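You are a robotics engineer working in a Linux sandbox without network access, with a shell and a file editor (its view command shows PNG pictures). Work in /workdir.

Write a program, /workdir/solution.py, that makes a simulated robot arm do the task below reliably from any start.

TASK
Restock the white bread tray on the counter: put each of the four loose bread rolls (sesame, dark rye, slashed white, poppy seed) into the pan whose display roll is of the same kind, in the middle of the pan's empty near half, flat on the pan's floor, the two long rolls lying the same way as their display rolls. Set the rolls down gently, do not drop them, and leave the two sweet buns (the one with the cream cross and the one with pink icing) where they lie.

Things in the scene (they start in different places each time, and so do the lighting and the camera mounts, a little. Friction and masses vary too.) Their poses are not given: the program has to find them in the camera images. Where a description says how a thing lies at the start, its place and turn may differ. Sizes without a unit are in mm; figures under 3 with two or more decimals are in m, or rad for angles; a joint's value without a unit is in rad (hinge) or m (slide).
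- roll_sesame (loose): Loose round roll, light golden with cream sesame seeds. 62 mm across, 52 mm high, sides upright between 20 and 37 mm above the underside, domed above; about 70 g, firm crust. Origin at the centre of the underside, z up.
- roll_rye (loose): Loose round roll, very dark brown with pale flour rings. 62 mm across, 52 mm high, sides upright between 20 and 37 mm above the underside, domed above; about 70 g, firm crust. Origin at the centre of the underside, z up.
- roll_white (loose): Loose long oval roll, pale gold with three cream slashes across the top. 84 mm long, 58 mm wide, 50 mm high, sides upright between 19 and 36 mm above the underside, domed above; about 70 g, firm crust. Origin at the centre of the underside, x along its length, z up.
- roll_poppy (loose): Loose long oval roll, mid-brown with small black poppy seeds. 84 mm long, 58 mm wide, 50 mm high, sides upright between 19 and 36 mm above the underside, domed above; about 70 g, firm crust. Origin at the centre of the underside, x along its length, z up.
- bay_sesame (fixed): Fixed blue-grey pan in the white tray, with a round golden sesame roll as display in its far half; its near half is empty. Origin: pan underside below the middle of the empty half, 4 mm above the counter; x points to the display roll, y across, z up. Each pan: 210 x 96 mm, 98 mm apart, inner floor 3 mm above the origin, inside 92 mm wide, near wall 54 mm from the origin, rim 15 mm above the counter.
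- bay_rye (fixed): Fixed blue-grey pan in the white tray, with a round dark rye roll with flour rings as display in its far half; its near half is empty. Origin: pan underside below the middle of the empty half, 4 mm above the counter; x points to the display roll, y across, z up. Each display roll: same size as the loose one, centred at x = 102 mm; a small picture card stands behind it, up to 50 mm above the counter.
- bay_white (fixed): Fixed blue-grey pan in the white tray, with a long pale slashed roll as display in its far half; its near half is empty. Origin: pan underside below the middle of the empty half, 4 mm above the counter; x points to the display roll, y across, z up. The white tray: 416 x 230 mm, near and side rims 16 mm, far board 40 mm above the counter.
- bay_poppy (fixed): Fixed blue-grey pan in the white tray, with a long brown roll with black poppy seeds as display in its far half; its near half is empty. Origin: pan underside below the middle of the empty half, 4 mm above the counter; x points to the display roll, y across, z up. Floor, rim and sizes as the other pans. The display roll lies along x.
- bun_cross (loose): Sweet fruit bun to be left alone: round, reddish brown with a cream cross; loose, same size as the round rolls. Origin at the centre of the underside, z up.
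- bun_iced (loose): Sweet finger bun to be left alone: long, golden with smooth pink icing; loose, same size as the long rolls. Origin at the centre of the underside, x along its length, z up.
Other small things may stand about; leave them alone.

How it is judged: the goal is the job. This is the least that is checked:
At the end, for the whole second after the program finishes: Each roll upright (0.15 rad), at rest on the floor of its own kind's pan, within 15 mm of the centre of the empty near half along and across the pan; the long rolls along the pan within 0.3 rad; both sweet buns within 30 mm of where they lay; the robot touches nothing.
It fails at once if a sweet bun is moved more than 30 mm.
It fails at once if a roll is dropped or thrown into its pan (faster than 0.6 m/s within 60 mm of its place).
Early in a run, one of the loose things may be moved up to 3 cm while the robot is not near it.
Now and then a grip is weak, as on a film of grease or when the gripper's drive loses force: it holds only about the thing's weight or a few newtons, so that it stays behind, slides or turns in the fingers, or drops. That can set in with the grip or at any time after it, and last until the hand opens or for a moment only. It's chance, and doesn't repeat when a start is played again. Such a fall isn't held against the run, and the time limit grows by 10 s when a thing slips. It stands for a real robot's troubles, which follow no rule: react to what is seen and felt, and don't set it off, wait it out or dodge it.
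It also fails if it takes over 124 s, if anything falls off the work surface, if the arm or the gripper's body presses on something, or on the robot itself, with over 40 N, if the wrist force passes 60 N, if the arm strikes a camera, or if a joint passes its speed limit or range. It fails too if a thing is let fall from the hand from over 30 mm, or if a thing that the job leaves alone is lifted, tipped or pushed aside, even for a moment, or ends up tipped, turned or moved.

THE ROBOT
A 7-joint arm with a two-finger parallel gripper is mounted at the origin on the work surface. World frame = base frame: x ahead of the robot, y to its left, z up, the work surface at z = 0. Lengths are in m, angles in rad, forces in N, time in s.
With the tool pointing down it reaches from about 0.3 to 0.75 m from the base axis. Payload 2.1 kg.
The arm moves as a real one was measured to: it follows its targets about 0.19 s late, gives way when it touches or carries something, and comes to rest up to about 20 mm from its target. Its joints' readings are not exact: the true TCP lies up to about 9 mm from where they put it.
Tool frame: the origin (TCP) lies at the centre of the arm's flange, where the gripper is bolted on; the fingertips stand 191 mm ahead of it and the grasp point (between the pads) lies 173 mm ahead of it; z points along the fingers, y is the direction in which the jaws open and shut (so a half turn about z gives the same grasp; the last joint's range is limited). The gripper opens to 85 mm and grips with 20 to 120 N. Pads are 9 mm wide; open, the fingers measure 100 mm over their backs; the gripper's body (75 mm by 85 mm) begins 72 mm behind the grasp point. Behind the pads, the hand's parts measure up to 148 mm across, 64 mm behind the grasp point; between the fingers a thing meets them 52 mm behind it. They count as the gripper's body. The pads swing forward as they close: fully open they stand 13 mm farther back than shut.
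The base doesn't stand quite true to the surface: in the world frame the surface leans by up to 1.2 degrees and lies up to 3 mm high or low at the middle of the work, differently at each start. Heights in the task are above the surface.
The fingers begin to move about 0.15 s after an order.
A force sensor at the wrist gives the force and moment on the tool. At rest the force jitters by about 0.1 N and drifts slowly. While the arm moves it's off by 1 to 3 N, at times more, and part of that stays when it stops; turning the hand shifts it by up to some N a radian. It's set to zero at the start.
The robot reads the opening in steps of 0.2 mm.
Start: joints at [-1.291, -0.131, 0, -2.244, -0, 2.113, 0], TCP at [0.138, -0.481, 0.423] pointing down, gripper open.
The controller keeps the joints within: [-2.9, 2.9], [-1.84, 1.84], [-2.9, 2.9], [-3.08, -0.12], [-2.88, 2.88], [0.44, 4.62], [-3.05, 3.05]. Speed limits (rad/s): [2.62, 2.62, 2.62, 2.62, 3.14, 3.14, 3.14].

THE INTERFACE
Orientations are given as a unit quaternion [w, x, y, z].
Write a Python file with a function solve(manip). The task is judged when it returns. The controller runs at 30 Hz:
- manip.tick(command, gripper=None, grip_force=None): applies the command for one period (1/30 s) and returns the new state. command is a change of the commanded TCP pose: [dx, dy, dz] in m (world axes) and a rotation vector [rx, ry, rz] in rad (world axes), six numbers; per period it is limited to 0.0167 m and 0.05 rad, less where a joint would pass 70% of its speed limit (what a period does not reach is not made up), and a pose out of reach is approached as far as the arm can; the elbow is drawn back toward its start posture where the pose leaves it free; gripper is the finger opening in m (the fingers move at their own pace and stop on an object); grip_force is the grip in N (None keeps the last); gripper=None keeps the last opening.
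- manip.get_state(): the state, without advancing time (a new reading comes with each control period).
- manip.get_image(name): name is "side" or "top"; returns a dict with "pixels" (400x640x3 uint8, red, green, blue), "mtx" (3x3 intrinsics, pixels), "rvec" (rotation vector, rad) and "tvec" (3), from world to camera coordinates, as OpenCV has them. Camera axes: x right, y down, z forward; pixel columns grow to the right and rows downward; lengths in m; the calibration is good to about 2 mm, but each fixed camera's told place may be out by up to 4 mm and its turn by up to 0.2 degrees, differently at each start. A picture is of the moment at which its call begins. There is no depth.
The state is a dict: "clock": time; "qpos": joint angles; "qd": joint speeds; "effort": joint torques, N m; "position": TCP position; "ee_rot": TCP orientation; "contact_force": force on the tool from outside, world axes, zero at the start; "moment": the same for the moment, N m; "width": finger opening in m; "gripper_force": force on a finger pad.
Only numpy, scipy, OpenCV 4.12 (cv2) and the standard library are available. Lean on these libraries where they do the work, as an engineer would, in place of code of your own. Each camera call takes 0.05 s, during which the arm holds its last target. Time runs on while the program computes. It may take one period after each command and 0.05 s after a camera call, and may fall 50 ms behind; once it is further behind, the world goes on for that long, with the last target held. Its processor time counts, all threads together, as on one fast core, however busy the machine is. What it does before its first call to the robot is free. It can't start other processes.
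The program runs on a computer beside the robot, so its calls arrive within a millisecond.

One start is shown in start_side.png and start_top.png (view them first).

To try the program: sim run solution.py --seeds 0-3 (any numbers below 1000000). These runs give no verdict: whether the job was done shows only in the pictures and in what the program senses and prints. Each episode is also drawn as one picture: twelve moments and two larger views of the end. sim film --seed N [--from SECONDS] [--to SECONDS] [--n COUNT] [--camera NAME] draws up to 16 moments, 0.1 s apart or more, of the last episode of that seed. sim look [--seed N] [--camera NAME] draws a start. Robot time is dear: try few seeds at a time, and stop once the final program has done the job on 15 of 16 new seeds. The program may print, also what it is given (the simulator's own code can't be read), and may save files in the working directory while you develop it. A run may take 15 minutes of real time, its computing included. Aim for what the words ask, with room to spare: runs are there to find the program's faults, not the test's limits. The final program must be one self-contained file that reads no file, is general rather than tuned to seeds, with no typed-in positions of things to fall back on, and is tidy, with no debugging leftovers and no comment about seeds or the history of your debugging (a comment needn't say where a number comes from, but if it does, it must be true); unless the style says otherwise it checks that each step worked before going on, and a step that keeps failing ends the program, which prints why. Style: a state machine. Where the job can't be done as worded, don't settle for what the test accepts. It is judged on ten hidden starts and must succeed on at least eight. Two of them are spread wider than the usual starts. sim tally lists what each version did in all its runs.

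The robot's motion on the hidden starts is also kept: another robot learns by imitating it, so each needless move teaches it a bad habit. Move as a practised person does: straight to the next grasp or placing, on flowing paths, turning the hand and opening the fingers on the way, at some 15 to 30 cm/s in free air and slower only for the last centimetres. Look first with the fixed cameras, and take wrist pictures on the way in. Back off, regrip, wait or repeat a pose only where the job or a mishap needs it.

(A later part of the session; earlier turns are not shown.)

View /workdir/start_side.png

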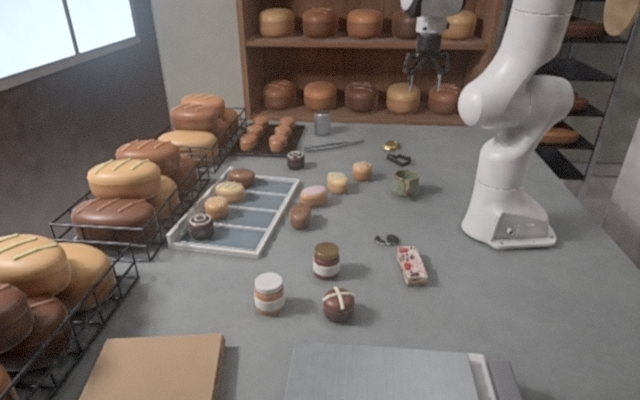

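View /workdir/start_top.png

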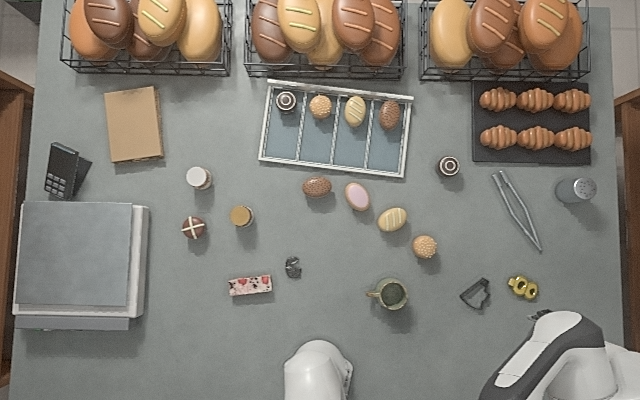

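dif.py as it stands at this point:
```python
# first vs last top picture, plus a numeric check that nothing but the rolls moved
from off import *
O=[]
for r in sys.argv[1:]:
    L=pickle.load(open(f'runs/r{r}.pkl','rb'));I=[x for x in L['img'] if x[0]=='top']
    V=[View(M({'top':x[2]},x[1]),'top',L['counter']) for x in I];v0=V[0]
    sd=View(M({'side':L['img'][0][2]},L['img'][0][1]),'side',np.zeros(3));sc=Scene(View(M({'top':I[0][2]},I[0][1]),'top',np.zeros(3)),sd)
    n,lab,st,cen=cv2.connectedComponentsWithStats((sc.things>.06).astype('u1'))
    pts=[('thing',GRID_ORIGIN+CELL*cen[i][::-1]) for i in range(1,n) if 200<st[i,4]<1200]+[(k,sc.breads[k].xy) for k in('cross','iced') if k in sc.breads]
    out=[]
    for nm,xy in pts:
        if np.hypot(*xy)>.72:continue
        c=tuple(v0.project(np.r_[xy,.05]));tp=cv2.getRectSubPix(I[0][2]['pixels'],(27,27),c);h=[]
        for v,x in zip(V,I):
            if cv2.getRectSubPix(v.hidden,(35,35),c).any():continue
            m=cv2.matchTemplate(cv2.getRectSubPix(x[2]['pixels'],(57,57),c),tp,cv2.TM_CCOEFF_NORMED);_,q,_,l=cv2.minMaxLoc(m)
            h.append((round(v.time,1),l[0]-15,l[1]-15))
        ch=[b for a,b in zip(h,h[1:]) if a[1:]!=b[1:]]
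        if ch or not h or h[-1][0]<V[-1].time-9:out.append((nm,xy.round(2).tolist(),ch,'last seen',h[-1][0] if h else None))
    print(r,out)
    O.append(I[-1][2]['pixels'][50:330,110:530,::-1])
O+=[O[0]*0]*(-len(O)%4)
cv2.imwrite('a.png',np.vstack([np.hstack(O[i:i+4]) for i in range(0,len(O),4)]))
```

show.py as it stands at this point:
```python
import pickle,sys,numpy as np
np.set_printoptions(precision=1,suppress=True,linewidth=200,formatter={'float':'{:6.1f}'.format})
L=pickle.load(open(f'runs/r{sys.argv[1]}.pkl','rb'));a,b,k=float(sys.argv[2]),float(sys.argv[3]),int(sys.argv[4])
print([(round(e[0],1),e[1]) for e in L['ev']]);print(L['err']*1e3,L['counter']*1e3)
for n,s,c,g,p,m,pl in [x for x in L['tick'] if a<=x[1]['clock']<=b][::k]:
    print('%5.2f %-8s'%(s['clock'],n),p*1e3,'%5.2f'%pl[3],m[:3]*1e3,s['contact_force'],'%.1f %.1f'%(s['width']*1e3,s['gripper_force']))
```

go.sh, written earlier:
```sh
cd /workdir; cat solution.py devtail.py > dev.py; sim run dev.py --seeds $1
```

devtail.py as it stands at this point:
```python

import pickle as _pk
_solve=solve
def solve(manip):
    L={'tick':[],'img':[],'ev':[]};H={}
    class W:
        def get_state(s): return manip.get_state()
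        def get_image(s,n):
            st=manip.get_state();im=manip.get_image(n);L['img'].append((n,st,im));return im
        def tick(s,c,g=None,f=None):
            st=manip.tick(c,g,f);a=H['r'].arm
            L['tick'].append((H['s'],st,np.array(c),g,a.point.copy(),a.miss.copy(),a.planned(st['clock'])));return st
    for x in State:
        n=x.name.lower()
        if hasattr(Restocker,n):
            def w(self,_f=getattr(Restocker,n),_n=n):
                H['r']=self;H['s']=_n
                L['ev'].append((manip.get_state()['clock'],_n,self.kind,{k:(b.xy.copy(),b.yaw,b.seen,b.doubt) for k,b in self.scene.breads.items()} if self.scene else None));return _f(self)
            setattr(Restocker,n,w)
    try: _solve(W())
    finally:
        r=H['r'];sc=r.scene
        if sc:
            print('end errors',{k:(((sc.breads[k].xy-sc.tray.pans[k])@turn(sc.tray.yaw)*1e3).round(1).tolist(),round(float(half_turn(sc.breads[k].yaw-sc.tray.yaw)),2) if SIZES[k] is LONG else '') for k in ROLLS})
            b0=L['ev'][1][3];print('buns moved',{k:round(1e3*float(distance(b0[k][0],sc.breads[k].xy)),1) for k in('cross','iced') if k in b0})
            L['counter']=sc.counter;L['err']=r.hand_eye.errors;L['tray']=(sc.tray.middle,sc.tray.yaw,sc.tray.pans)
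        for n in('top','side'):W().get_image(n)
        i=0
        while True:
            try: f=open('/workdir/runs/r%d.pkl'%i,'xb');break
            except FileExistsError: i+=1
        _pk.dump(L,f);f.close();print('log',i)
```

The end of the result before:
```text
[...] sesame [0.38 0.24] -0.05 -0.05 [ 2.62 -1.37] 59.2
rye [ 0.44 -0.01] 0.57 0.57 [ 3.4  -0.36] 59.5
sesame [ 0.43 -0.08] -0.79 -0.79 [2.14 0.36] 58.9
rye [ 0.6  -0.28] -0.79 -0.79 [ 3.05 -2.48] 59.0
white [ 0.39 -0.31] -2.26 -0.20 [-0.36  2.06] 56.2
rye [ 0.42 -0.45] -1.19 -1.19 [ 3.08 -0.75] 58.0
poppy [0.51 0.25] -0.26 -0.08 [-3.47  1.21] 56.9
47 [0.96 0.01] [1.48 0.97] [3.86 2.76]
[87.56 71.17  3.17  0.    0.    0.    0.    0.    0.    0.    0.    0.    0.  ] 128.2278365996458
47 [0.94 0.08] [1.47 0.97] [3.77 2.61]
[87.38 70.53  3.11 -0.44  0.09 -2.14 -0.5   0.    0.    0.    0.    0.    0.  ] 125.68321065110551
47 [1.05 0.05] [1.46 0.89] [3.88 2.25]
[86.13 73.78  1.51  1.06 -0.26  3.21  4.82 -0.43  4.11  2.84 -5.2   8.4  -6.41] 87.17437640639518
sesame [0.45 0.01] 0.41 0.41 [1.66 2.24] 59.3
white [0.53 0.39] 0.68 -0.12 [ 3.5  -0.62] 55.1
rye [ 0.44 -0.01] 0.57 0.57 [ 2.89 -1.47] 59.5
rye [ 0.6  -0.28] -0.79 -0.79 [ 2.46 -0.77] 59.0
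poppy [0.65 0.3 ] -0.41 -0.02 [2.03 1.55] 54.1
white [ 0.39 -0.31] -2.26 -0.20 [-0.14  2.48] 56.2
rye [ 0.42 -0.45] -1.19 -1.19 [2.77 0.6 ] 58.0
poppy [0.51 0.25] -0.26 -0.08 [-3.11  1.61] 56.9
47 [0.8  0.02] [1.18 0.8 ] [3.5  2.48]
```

```bash
cd /workdir; bash go.sh 24-31 | grep -v drawn; OMP_NUM_THREADS=1 python3 dif.py $(seq 12 19); python3 ana.py $(seq 12 19)
```

View /workdir/a.png

```text
seed 24: ran (34.57 s, 0.15 s of it while the program computed)
  peaks (forces smoothed over 0.04 s; joint_speed as a share of its limit): {'wrist_N': 10.06, 'joint_speed': 0.56}
  printed:
    All four rolls lie in their pans.
    end errors {'sesame': ([1.4, -2.5], ''), 'rye': ([3.3, 3.6], ''), 'white': ([1.9, 1.3], 0.0), 'poppy': ([1.6, 1.4], -0.01)}
    buns moved {'cross': 0.3, 'iced': 0.2}
    log 14
seed 25: ran (30.68 s, 0.17 s of it while the program computed)
  peaks (forces smoothed over 0.04 s; joint_speed as a share of its limit): {'wrist_N': 9.1, 'joint_speed': 0.52}
  printed:
    All four rolls lie in their pans.
    end errors {'sesame': ([3.6, -0.2], ''), 'rye': ([0.3, 0.4], ''), 'white': ([0.4, -1.4], -0.04), 'poppy': ([3.9, -4.4], 0.2)}
    buns moved {'cross': 0.1, 'iced': 1.8}
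    log 13
seed 26: ran (28.33 s, 0.18 s of it while the program computed)
  peaks (forces smoothed over 0.04 s; joint_speed as a share of its limit): {'wrist_N': 12.09, 'joint_speed': 0.42}
  printed:
    All four rolls lie in their pans.
    end errors {'sesame': ([1.8, -6.4], ''), 'rye': ([5.6, -2.2], ''), 'white': ([1.2, 1.7], -0.02), 'poppy': ([3.8, 1.8], 0.03)}
    buns moved {'cross': 0.6, 'iced': 0.6}
    log 15
seed 27: ran (29.04 s, 0.28 s of it while the program computed)
  peaks (forces smoothed over 0.04 s; joint_speed as a share of its limit): {'wrist_N': 13.06, 'joint_speed': 0.37}
  printed:
    All four rolls lie in their pans.
    end errors {'sesame': ([3.2, 0.4], ''), 'rye': ([3.6, -0.4], ''), 'white': ([-2.2, 0.5], -0.03), 'poppy': ([2.9, -0.3], 0.0)}
    buns moved {'cross': 0.2, 'iced': 0.0}
    log 12
seed 28: ran (28.82 s, 0.09 s of it while the program computed)
  peaks (forces smoothed over 0.04 s; joint_speed as a share of its limit): {'wrist_N': 13.79, 'joint_speed': 0.46}
  printed:
    All four rolls lie in their pans.
    end errors {'sesame': ([2.0, -4.3], ''), 'rye': ([3.0, 0.1], ''), 'white': ([1.3, -0.2], -0.02), 'poppy': ([1.9, 0.4], -0.02)}
    buns moved {'cross': 0.2, 'iced': 0.1}
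    log 16
seed 29: ran (29.23 s, 0.05 s of it while the program computed)
  peaks (forces smoothed over 0.04 s; joint_speed as a share of its limit): {'wrist_N': 11.16, 'joint_speed': 0.42}
  printed:
    All four rolls lie in their pans.
    end errors {'sesame': ([6.4, 1.9], ''), 'rye': ([2.6, -0.4], ''), 'white': ([2.3, 2.9], -0.08), 'poppy': ([1.6, -0.2], 0.02)}
    buns moved {'cross': 0.2, 'iced': 0.1}
    log 17
seed 30: ran (29.7 s, 0.12 s of it while the program computed)
  peaks (forces smoothed over 0.04 s; joint_speed as a share of its limit): {'wrist_N': 14.29, 'joint_speed': 0.48}
  printed:
    All four rolls lie in their pans.
    end errors {'sesame': ([2.9, 2.1], ''), 'rye': ([2.1, 2.7], ''), 'white': ([-2.3, 2.2], 0.01), 'poppy': ([6.7, 4.5], -0.0)}
    buns moved {'cross': 0.2, 'iced': 0.1}
    log 18
seed 31: stopped at 26.35 s: the force at the wrist passed 60 N (26.35 s, 0.31 s of it while the program computed)
  peaks (forces smoothed over 0.04 s; joint_speed as a share of its limit): {'wrist_N': 61.6, 'joint_speed': 0.4}
  printed:
    end errors {'sesame': ([3.1, 1.0], ''), 'rye': ([0.7, -7.3], ''), 'white': ([0.0, 0.0], 0.0), 'poppy': ([4.3, 0.4], 0.01)}
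    buns moved {'cross': 0.2, 'iced': 3.8}
8 run
12 [('thing', [0.22, 0.18], [], 'last seen', 18.3)]
13 []
14 [('thing', [0.2, -0.19], [], 'last seen', 16.4), ('thing', [0.26, 0.08], [], 'last seen', 21.0), ('thing', [0.37, -0.19], [], 'last seen', 16.4)]
15 [('thing', [0.26, 0.08], [], 'last seen', 17.0)]
16 [('thing', [0.22, 0.19], [], 'last seen', 16.5), ('thing', [0.26, 0.08], [], 'last seen', 15.4)]
17 [('thing', [0.2, -0.19], [], 'last seen', 17.4), ('thing', [0.27, 0.08], [], 'last seen', 11.0), ('iced', [0.42, -0.11], [], 'last seen', 17.4)]
18 [('thing', [0.37, 0.49], [(3.8, 0, 1), (6.4, 0, 0), (8.4, 0, 1), (9.0, 0, 0), (15.1, 0, -3), (20.9, 0, 1), (21.5, 0, 0), (24.4, 0, 1), (26.1, 0, 0)], 'last seen', 28.3), ('iced', [0.3, 0.04], [(7.7, -1, 1), (10.4, 0, 0)], 'last seen', 17.7)]
12 MOVED rye [ 13.5 -16. ] seen 3.775
12 white  descmiss 2.8 grasp [-0.8  1.2] z 29.8 w 55.4 place [ 0.4 -0.3] dz -1.5 roll-hand [-2.7  1.1] yaws -1.61 0.01
12 poppy  descmiss 3.5 grasp [-0.8  0. ] z 29.9 w 55.0 place [0.5 0.3] dz 1.7 roll-hand [ 2.5 -0.9] yaws -0.38 -0.04
13 poppy  descmiss 1.8 grasp [-10.7  -4.1] z 29.5 w 55.7 place [-7.3 -2.4] dz -1.9 roll-hand [11.2 -2.4] yaws 0.15 -0.18
13 sesame descmiss 3.4 grasp [-0.3 -0.6] z 30.6 w 59.2 place [ 1.8 -0.4] dz -2.3 roll-hand [1.9 0.2] yaws -0.18 -0.18
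13 white  descmiss 2.9 grasp [-0.3 -0.5] z 29.8 w 54.8 place [0.7 0.3] dz -1.0 roll-hand [-0.5 -1.7] yaws 1.24 -0.03
14 sesame descmiss 2.0 grasp [-1.3  3.6] z 28.7 w 55.6 place [ 0.  -1.4] dz 0.8 roll-hand [ 2.3 -9.4] yaws -1.09 -1.09
14 poppy  descmiss 3.0 grasp [-0.5 -0.4] z 29.8 w 55.0 place [0.2 0.8] dz -0.9 roll-hand [1.3 0.5] yaws -0.50 0.00
14 rye    descmiss 2.0 grasp [-0.9 -0.6] z 30.0 w 59.5 place [0.4 0.4] dz -4.3 roll-hand [2.9 3.2] yaws 0.20 0.20
14 white  descmiss 3.2 grasp [-0.3 -0.2] z 30.2 w 54.8 place [0.7 0.4] dz 1.5 roll-hand [1.3 0.9] yaws -0.94 0.00
15 MOVED rye [-27.5   1.5] seen 1.5833
15 sesame descmiss 2.9 grasp [-0.8  1.4] z 29.4 w 58.0 place [ 0.8 -0.6] dz -6.5 roll-hand [ 0.8 -5.8] yaws -1.09 -1.09
15 rye    descmiss 3.0 grasp [-0.2 -0.7] z 30.8 w 59.2 place [0.4 0.3] dz 0.5 roll-hand [ 5.3 -2.2] yaws -0.39 -0.39
15 poppy  descmiss 3.6 grasp [-0.6 -0.1] z 29.8 w 54.7 place [0.8 0.4] dz 0.8 roll-hand [2.7 1.6] yaws 0.59 0.05
16 MOVED rye [-18.  -5.] seen 2.525
16 sesame descmiss 2.8 grasp [-0.5  1.3] z 29.8 w 59.2 place [ 0.3 -1.6] dz 0.1 roll-hand [ 1.3 -2.8] yaws -0.99 -0.99
16 white  descmiss 2.7 grasp [-0.2  1.3] z 30.1 w 55.0 place [-0.2 -0.6] dz -0.4 roll-hand [1.4 0.4] yaws 0.03 -0.11
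16 poppy  descmiss 2.1 grasp [-1.   0.4] z 29.2 w 55.1 place [ 0.6 -0.1] dz -0.8 roll-hand [1.4 0.3] yaws -0.52 -0.11
17 MOVED rye [28.5 -3.5] seen 2.6167
17 white  descmiss 2.2 grasp [0.4 2.1] z 29.7 w 56.8 place [0.2 0.5] dz -4.6 roll-hand [1.8 2.2] yaws -1.80 0.10
17 rye    descmiss 2.7 grasp [-0.2  0.5] z 29.9 w 59.8 place [ 1.3 -0.2] dz -2.4 roll-hand [1.3 0.2] yaws 0.10 0.10
17 sesame descmiss 3.1 grasp [-0.4 -0.1] z 30.1 w 58.9 place [0.2 0.2] dz 1.3 roll-hand [6.3 1. ] yaws 0.10 0.10
18 MOVED poppy [-19.8  20.4] seen 1.2667
18 poppy  descmiss 2.9 grasp [0.1 0.7] z 30.6 w 54.2 place [0.4 0.2] dz 0.2 roll-hand [6.2 4.2] yaws -1.73 0.02
18 white  descmiss 3.3 grasp [-0.9 -0.3] z 30.4 w 54.8 place [-0.6  0.3] dz 0.7 roll-hand [-1.8  1.9] yaws -1.09 0.02
18 sesame descmiss 2.6 grasp [-0.7 -0.7] z 30.6 w 59.3 place [0.8 0.7] dz -2.6 roll-hand [2.  1.5] yaws 0.02 0.02
Traceback (most recent call last):
  File "/workdir/dif.py", line 5, in <module>
    L=pickle.load(open(f'runs/r{r}.pkl','rb'));I=[x for x in L['img'] if x[0]=='top']
                  ~~~~^^^^^^^^^^^^^^^^^^^^^^^
FileNotFoundError: [Errno 2] No such file or directory: 'runs/r19.pkl'
Traceback (most recent call last):
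  File "/workdir/ana.py", line 6, in <module>
    L=pickle.load(open(f'runs/r{r}.pkl','rb'));T=L['tick'];t=np.array([x[1]['clock'] for x in T]);ev=L['ev']
                  ~~~~^^^^^^^^^^^^^^^^^^^^^^^
FileNotFoundError: [Errno 2] No such file or directory: 'runs/r19.pkl'
```

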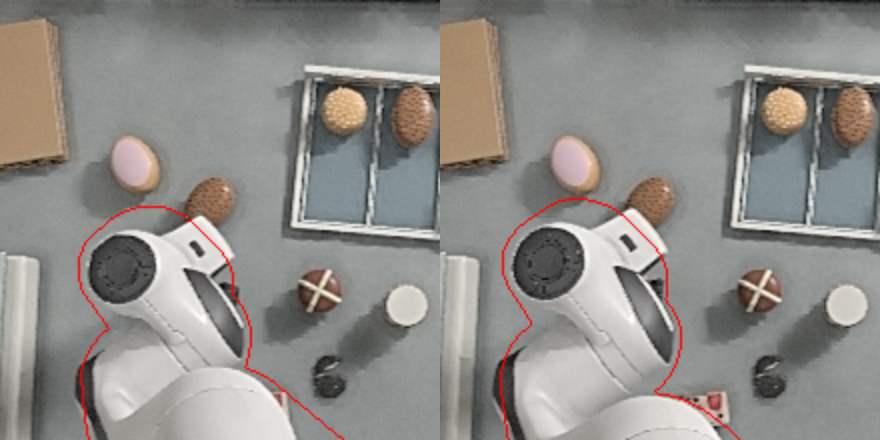

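```bash
cd /workdir; sed -i "s/        for n in('top','side'):W().get_image(n)/        try:\n            for n in('top','side'):W().get_image(n)\n        except BaseException: pass/" devtail.py; sim film --seed 31 --from 24.1 --to 26.35 --n 12; sim film --seed 31 --from 0 --to 26 --n 12 --camera top; ls pics | grep _31.png; python3 show.py 14 2.2 7.5 3
```

```text
picture: /workdir/pics/part_1_31.png
picture: /workdir/pics/part_2_31.png
film_49_31.png
part_1_31.png
part_2_31.png
[(0.0, 'survey'), (0.2, 'choose'), (0.2, 'approach'), (1.6, 'descend'), (2.6, 'grip'), (3.0, 'carry'), (4.8, 'set_down'), (5.8, 'release'), (6.0, 'choose'), (6.0, 'approach'), (8.1, 'descend'), (8.9, 'grip'), (9.3, 'carry'), (10.9, 'set_down'), (12.2, 'release'), (12.4, 'choose'), (12.4, 'approach'), (14.4, 'descend'), (15.3, 'grip'), (15.7, 'carry'), (18.3, 'set_down'), (19.7, 'release'), (19.9, 'choose'), (19.9, 'approach'), (21.6, 'descend'), (22.6, 'grip'), (23.0, 'carry'), (24.8, 'set_down'), (26.0, 'release'), (26.2, 'choose'), (26.2, 'approach'), (27.7, 'descend'), (28.5, 'grip'), (28.9, 'carry'), (30.0, 'set_down'), (30.9, 'release'), (31.1, 'choose'), (31.1, 'inspect')]
[   2.6    1.8    2.5   -3.1   -0.7    0.2    0.0   -2.2    3.2   -2.9    1.5    1.5    0.4] [   6.5   11.6   -1.4]
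 2.22 descend  [ 398.4 -372.4   72.3] -1.09 [   0.2    1.5   -2.7] [  -0.3   -0.7    0.4] 85.0 0.0
 2.32 descend  [ 398.2 -372.9   63.5] -1.09 [   0.4    2.0   -2.9] [  -0.7    0.3    1.3] 85.0 0.0
 2.42 descend  [ 398.5 -371.3   52.3] -1.09 [   0.1    0.5   -0.7] [  -0.2    0.3    0.5] 85.0 0.0
 2.52 descend  [ 398.1 -370.0   42.1] -1.09 [   0.6   -0.9    0.6] [   0.2   -0.1    0.6] 85.0 0.0
 2.62 grip     [ 397.3 -369.9   34.9] -1.09 [   1.3   -1.0   -0.8] [  -0.1    0.1   -0.1] 85.0 0.0
 2.77 grip     [ 395.9 -366.5   27.9] -1.09 [   2.7   -4.4    0.3] [   0.4   -0.2   -0.6] 81.4 0.0
 2.87 grip     [ 395.2 -363.9   26.3] -1.09 [   3.4   -6.9    1.7] [  -0.5    0.0   -0.6] 66.6 0.0
 2.97 grip     [ 396.4 -365.1   27.3] -1.09 [   2.2   -5.7    0.7] [   0.3   -0.4   -0.1] 55.6 30.9
 3.07 carry    [ 397.5 -367.3   28.8] -1.09 [   1.1   -3.6   -0.8] [   0.1   -0.2   -0.6] 55.6 30.9
 3.17 carry    [ 396.8 -367.1   28.1] -1.09 [   1.9   -3.8   -0.1] [  -0.2   -0.2   -0.9] 55.6 30.9
 3.27 carry    [ 396.6 -366.6   28.0] -1.09 [   2.0   -4.3    0.1] [   0.1    0.6   -0.5] 55.6 30.9
 3.37 carry    [ 397.4 -366.0   29.1] -1.09 [   1.3   -4.8    0.8] [  -0.2   -0.7   -1.1] 55.6 30.9
 3.47 carry    [ 398.1 -366.6   33.6] -1.09 [   0.5   -4.2    2.7] [  -0.4   -1.3   -1.2] 55.6 30.9
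 3.57 carry    [ 398.3 -367.9   43.6] -1.09 [   0.4   -2.9    4.5] [  -0.3   -1.5   -2.0] 55.6 30.9
 3.67 carry    [ 399.3 -368.9   59.3] -1.09 [  -0.1   -1.3    4.4] [  -0.7   -0.1   -1.3] 55.6 30.9
 3.82 carry    [ 408.3 -363.4   84.8] -1.09 [  -2.1    0.7    1.4] [   0.2   -0.3    0.2] 55.6 30.9
 3.92 carry    [ 418.2 -353.9   96.3] -1.09 [  -1.5    2.6   -0.3] [  -1.1   -0.5    0.3] 55.6 30.9
 4.02 carry    [ 432.0 -339.8  100.8] -1.09 [  -0.4    4.6   -0.5] [  -1.3   -1.2   -0.8] 55.6 30.9
 4.12 carry    [ 449.6 -321.2  101.4] -1.09 [  -0.7    4.7   -0.4] [  -0.2   -0.9   -0.0] 55.6 30.9
 4.22 carry    [ 468.3 -299.1  100.4] -1.09 [  -1.7    1.8    0.6] [  -0.3    0.5   -1.3] 55.6 30.9
 4.32 carry    [ 486.2 -277.8   99.5] -1.09 [  -2.0   -0.5    1.5] [  -1.5   -0.2   -0.8] 55.6 30.9
 4.42 carry    [ 503.1 -259.0   99.5] -1.09 [  -1.2   -0.2    1.5] [  -0.3   -0.9   -1.0] 55.6 30.9
 4.52 carry    [ 520.1 -240.9  100.0] -1.09 [  -0.6    0.8    1.0] [   0.4   -0.7    0.4] 55.6 30.9
 4.62 carry    [ 537.6 -221.5  100.1] -1.09 [  -0.4    0.5    0.9] [  -1.7    0.4   -0.1] 55.6 30.9
 4.72 carry    [ 555.2 -201.7   99.2] -1.09 [  -0.4   -0.3    1.8] [  -1.2    0.8    0.3] 55.6 30.9
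 4.82 carry    [ 572.9 -183.4   96.4] -1.09 [  -0.6    0.4    2.7] [  -0.1   -0.1   -1.0] 55.6 30.9
 4.92 set_down [ 587.9 -166.7   90.9] -1.09 [  -0.3    0.3    1.4] [   1.0   -0.5   -0.8] 55.6 30.9
 5.02 set_down [ 598.2 -152.2   82.5] -1.09 [   0.7   -1.9   -0.8] [   0.9    0.9    0.2] 55.6 30.9
 5.12 set_down [ 604.0 -143.9   72.6] -1.09 [   1.4   -3.3   -0.1] [   0.4    0.8   -0.6] 55.6 30.9
 5.22 set_down [ 606.5 -142.3   62.5] -1.09 [   1.1   -2.4    3.8] [   0.4    0.2   -1.4] 55.6 30.9
 5.32 set_down [ 606.0 -144.7   54.6] -1.09 [   1.8    0.2    4.8] [   0.3   -0.4   -0.9] 55.6 30.9
 5.42 set_down [ 605.4 -146.8   49.9] -1.09 [   2.5    2.3    0.8] [  -0.1   -0.4   -0.2] 55.6 30.9
 5.52 set_down [ 606.0 -146.5   45.1] -1.09 [   1.9    1.9   -2.1] [  -0.4    0.3   -0.5] 55.6 30.9
 5.62 set_down [ 606.2 -144.8   38.7] -1.09 [   1.7    0.2   -0.9] [  -4.9   -1.1   19.9] 55.6 34.0
 5.72 set_down [ 607.2 -145.5   36.9] -1.09 [   0.7    0.9   -2.4] [  -0.4   -0.2    2.4] 55.6 31.2
 5.87 release  [ 607.6 -146.3   36.5] -1.09 [   0.2    1.8   -5.0] [  -0.2   -0.7    4.2] 55.6 31.3
 5.97 release  [ 607.6 -145.2   36.2] -1.09 [   0.3    0.7   -9.2] [  -0.3   -0.6    0.8] 64.0 0.0
 6.07 approach [ 606.5 -144.1   34.4] -1.09 [   1.3   -0.5   -0.1] [  -0.5   -0.4    0.0] 79.0 0.0
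 6.17 approach [ 605.7 -144.5   33.2] -1.09 [   2.1   -0.0    3.4] [  -0.6   -0.6   -1.0] 85.0 0.0
 6.27 approach [ 607.0 -144.2   36.4] -1.09 [   0.9   -0.4    0.5] [   0.4   -0.4    0.4] 85.0 0.0
 6.37 approach [ 607.7 -142.9   40.3] -1.09 [   0.2   -1.7    0.2] [  -0.4   -1.0   -1.0] 85.0 0.0
 6.52 approach [ 607.4 -142.6   46.2] -1.09 [   0.4   -1.9    3.3] [  -0.6   -0.2   -0.2] 85.0 0.0
 6.62 approach [ 608.0 -143.6   63.6] -1.08 [  -0.1   -0.9    5.3] [   1.6   -1.2    0.2] 85.0 0.0
 6.72 approach [ 608.9 -143.7   77.0] -1.07 [  -1.1   -0.7    2.9] [  -0.5   -0.8    1.0] 85.0 0.0
 6.82 approach [ 610.8 -140.7   86.5] -1.04 [  -3.8   -1.1   -0.8] [   0.3   -1.1    0.2] 85.0 0.0
 6.92 approach [ 607.8 -132.5   88.7] -1.00 [  -3.1   -1.4   -5.0] [   0.6   -0.8    1.6] 85.0 0.0
 7.02 approach [ 600.9 -119.4   84.9] -0.95 [  -0.7    0.4   -1.3] [  -0.5   -0.5    0.6] 85.0 0.0
 7.17 approach [ 594.8 -100.7   79.6] -0.88 [  -0.8    2.8    4.0] [   1.7   -2.8   -1.6] 85.0 0.0
 7.27 approach [ 585.7  -61.0   79.8] -0.84 [  -2.6   -0.1    3.9] [  -0.5   -0.6    0.9] 85.0 0.0
 7.37 approach [ 578.4  -34.3   82.8] -0.79 [  -2.6   -1.8    0.9] [  -0.1   -1.8   -0.4] 85.0 0.0
 7.47 approach [ 569.1  -10.7   83.5] -0.75 [  -0.8   -0.5    0.2] [  -0.5   -1.7    0.2] 85.0 0.0
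```

View /workdir/pics/part_1_31.png

View /workdir/pics/film_49_31.png

```bash
cd /workdir; cat > sd.py <<'E'
import pickle,sys,numpy as np
np.set_printoptions(precision=0,suppress=True,linewidth=250)
for r in sys.argv[1:]:
    L=pickle.load(open(f'runs/r{r}.pkl','rb'));T=L['tick'];t=np.array([x[1]['clock'] for x in T]);ev=L['ev'];o=[]
    z=np.array([x[4][2] for x in T]);F=np.array([x[1]['contact_force'][2] for x in T])
    for i,e in enumerate(ev):
        if e[1]=='set_down' and i+1<len(ev):
            k=np.nonzero((t>e[0])&(t<=ev[i+1][0]+.2))[0];f=F[k]-np.median(F[k]);j=k[np.argmax(f>2.5)]
            zg=z[np.searchsorted(t,ev[i-1][0]+.1)]
            o.append('%s dz %.1f v %.0f F %.0f wait %.2f'%(e[2][:3],(z[j]-zg-.007)*1e3,(z[j-3]-z[j-1])/(t[j-1]-t[j-3])*1e3,f.max(),ev[i+1][0]-t[j]))
    print(r,' | '.join(o))
E
python3 sd.py $(seq 8 18)
```

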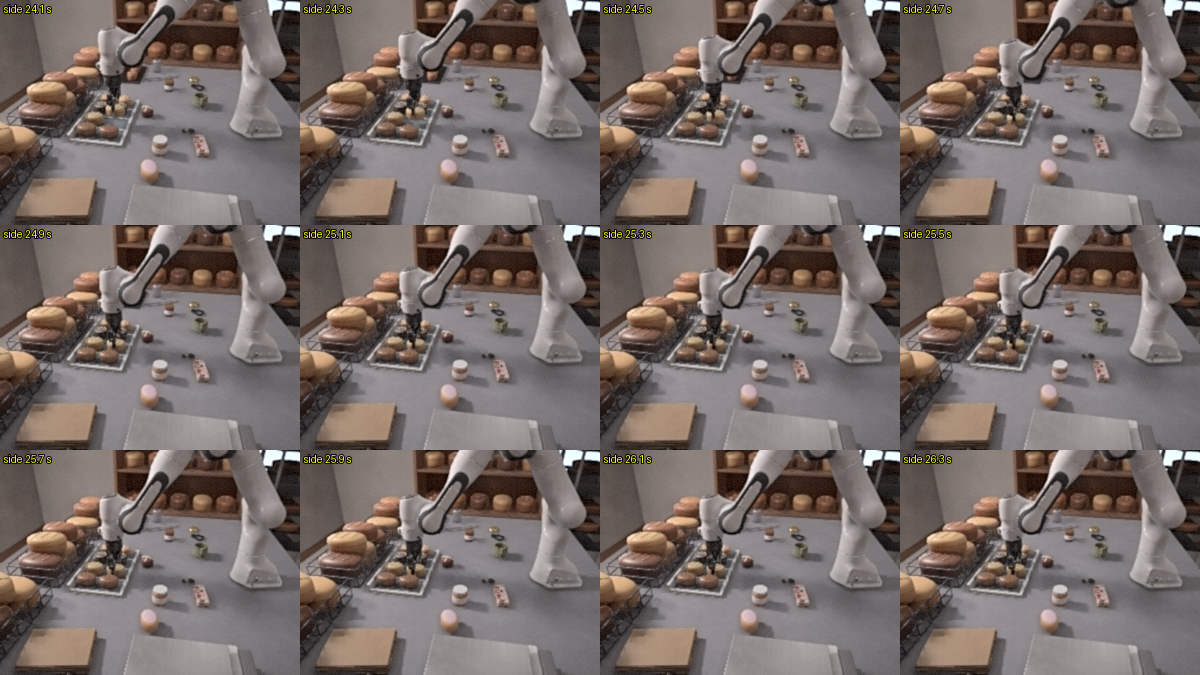

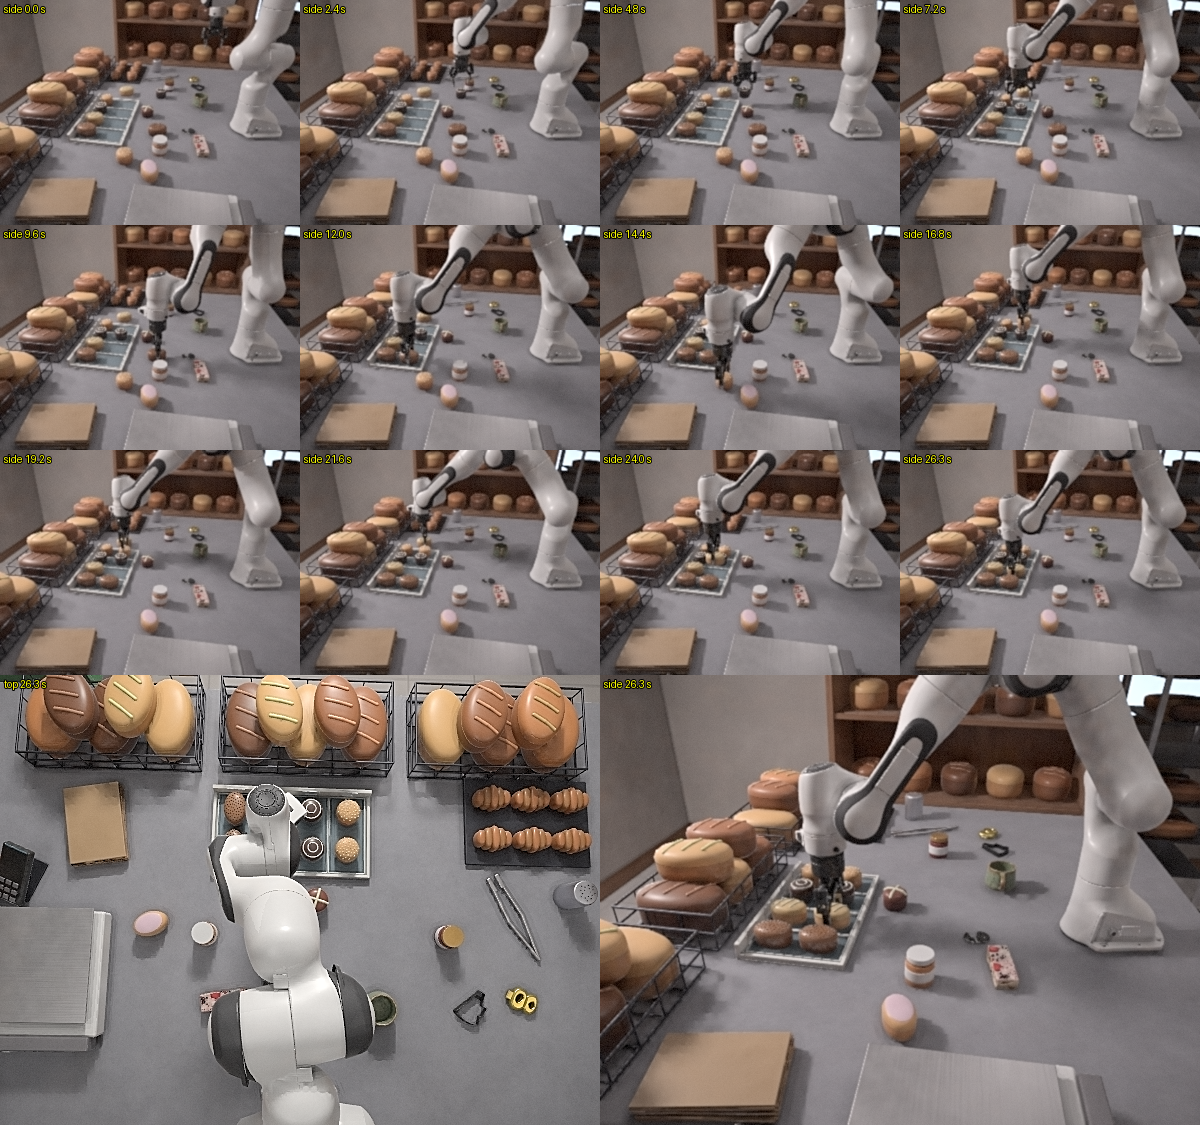

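```text
8 ses dz 0.3 v 37 F 7 wait 0.03 | rye dz -2.5 v 2 F 8 wait 0.03 | pop dz -0.3 v 64 F 8 wait 0.13 | whi dz 1.3 v 71 F 6 wait 0.13
9 whi dz 2.5 v 63 F 13 wait 0.03 | pop dz 1.8 v 81 F 9 wait 0.10 | rye dz 3.9 v 67 F 11 wait 0.03 | ses dz 1.3 v 78 F 8 wait 0.13
10 whi dz 2.2 v 57 F 22 wait 0.13 | rye dz -0.1 v 1 F 8 wait 0.03 | ses dz -1.9 v 67 F 31 wait 0.20 | pop dz 1.1 v 59 F 27 wait 0.10
11 rye dz 1.4 v 71 F 42 wait 0.17 | whi dz 0.5 v 43 F 6 wait 0.03 | ses dz 2.1 v 76 F 8 wait 0.13 | pop dz -0.4 v 66 F 11 wait 0.03 | pop dz -6.0 v 74 F 17 wait 0.17
12 whi dz -0.6 v 55 F 12 wait 0.13 | pop dz 2.6 v 65 F 10 wait 0.10 | rye dz 0.9 v 44 F 7 wait 0.03 | ses dz 0.6 v 2 F 8 wait 0.03
13 pop dz 0.5 v 68 F 14 wait 0.20 | ses dz -0.6 v 61 F 22 wait 0.17 | whi dz -0.3 v 50 F 7 wait 0.13 | rye dz -0.7 v 76 F 14 wait 0.20
14 ses dz 3.0 v 64 F 20 wait 0.13 | pop dz -0.2 v 54 F 7 wait 0.13 | rye dz -3.6 v 44 F 7 wait 0.17 | whi dz 2.4 v 60 F 13 wait 0.10 | ses dz -7.2 v 65 F 11 wait 0.17
15 ses dz -5.7 v 44 F 5 wait 0.17 | rye dz 1.6 v 71 F 19 wait 0.13 | pop dz 2.4 v 84 F 26 wait 0.13 | whi dz 0.3 v 65 F 3 wait 0.03
16 ses dz 1.7 v 72 F 36 wait 0.10 | whi dz 1.7 v 68 F 38 wait 0.13 | pop dz 1.3 v 82 F 26 wait 0.20 | rye dz -0.2 v 37 F 6 wait 0.03
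17 whi dz -4.2 v 37 F 7 wait 0.13 | rye dz -2.0 v -9 F 13 wait 0.03 | ses dz 1.4 v 54 F 6 wait 0.03 | pop dz 3.3 v 79 F 7 wait 0.03
18 pop dz 1.5 v 75 F 28 wait 0.17 | whi dz 0.8 v 33 F 8 wait 0.03 | ses dz -1.3 v 76 F 23 wait 0.17 | rye dz 1.9 v 64 F 30 wait 0.13
```

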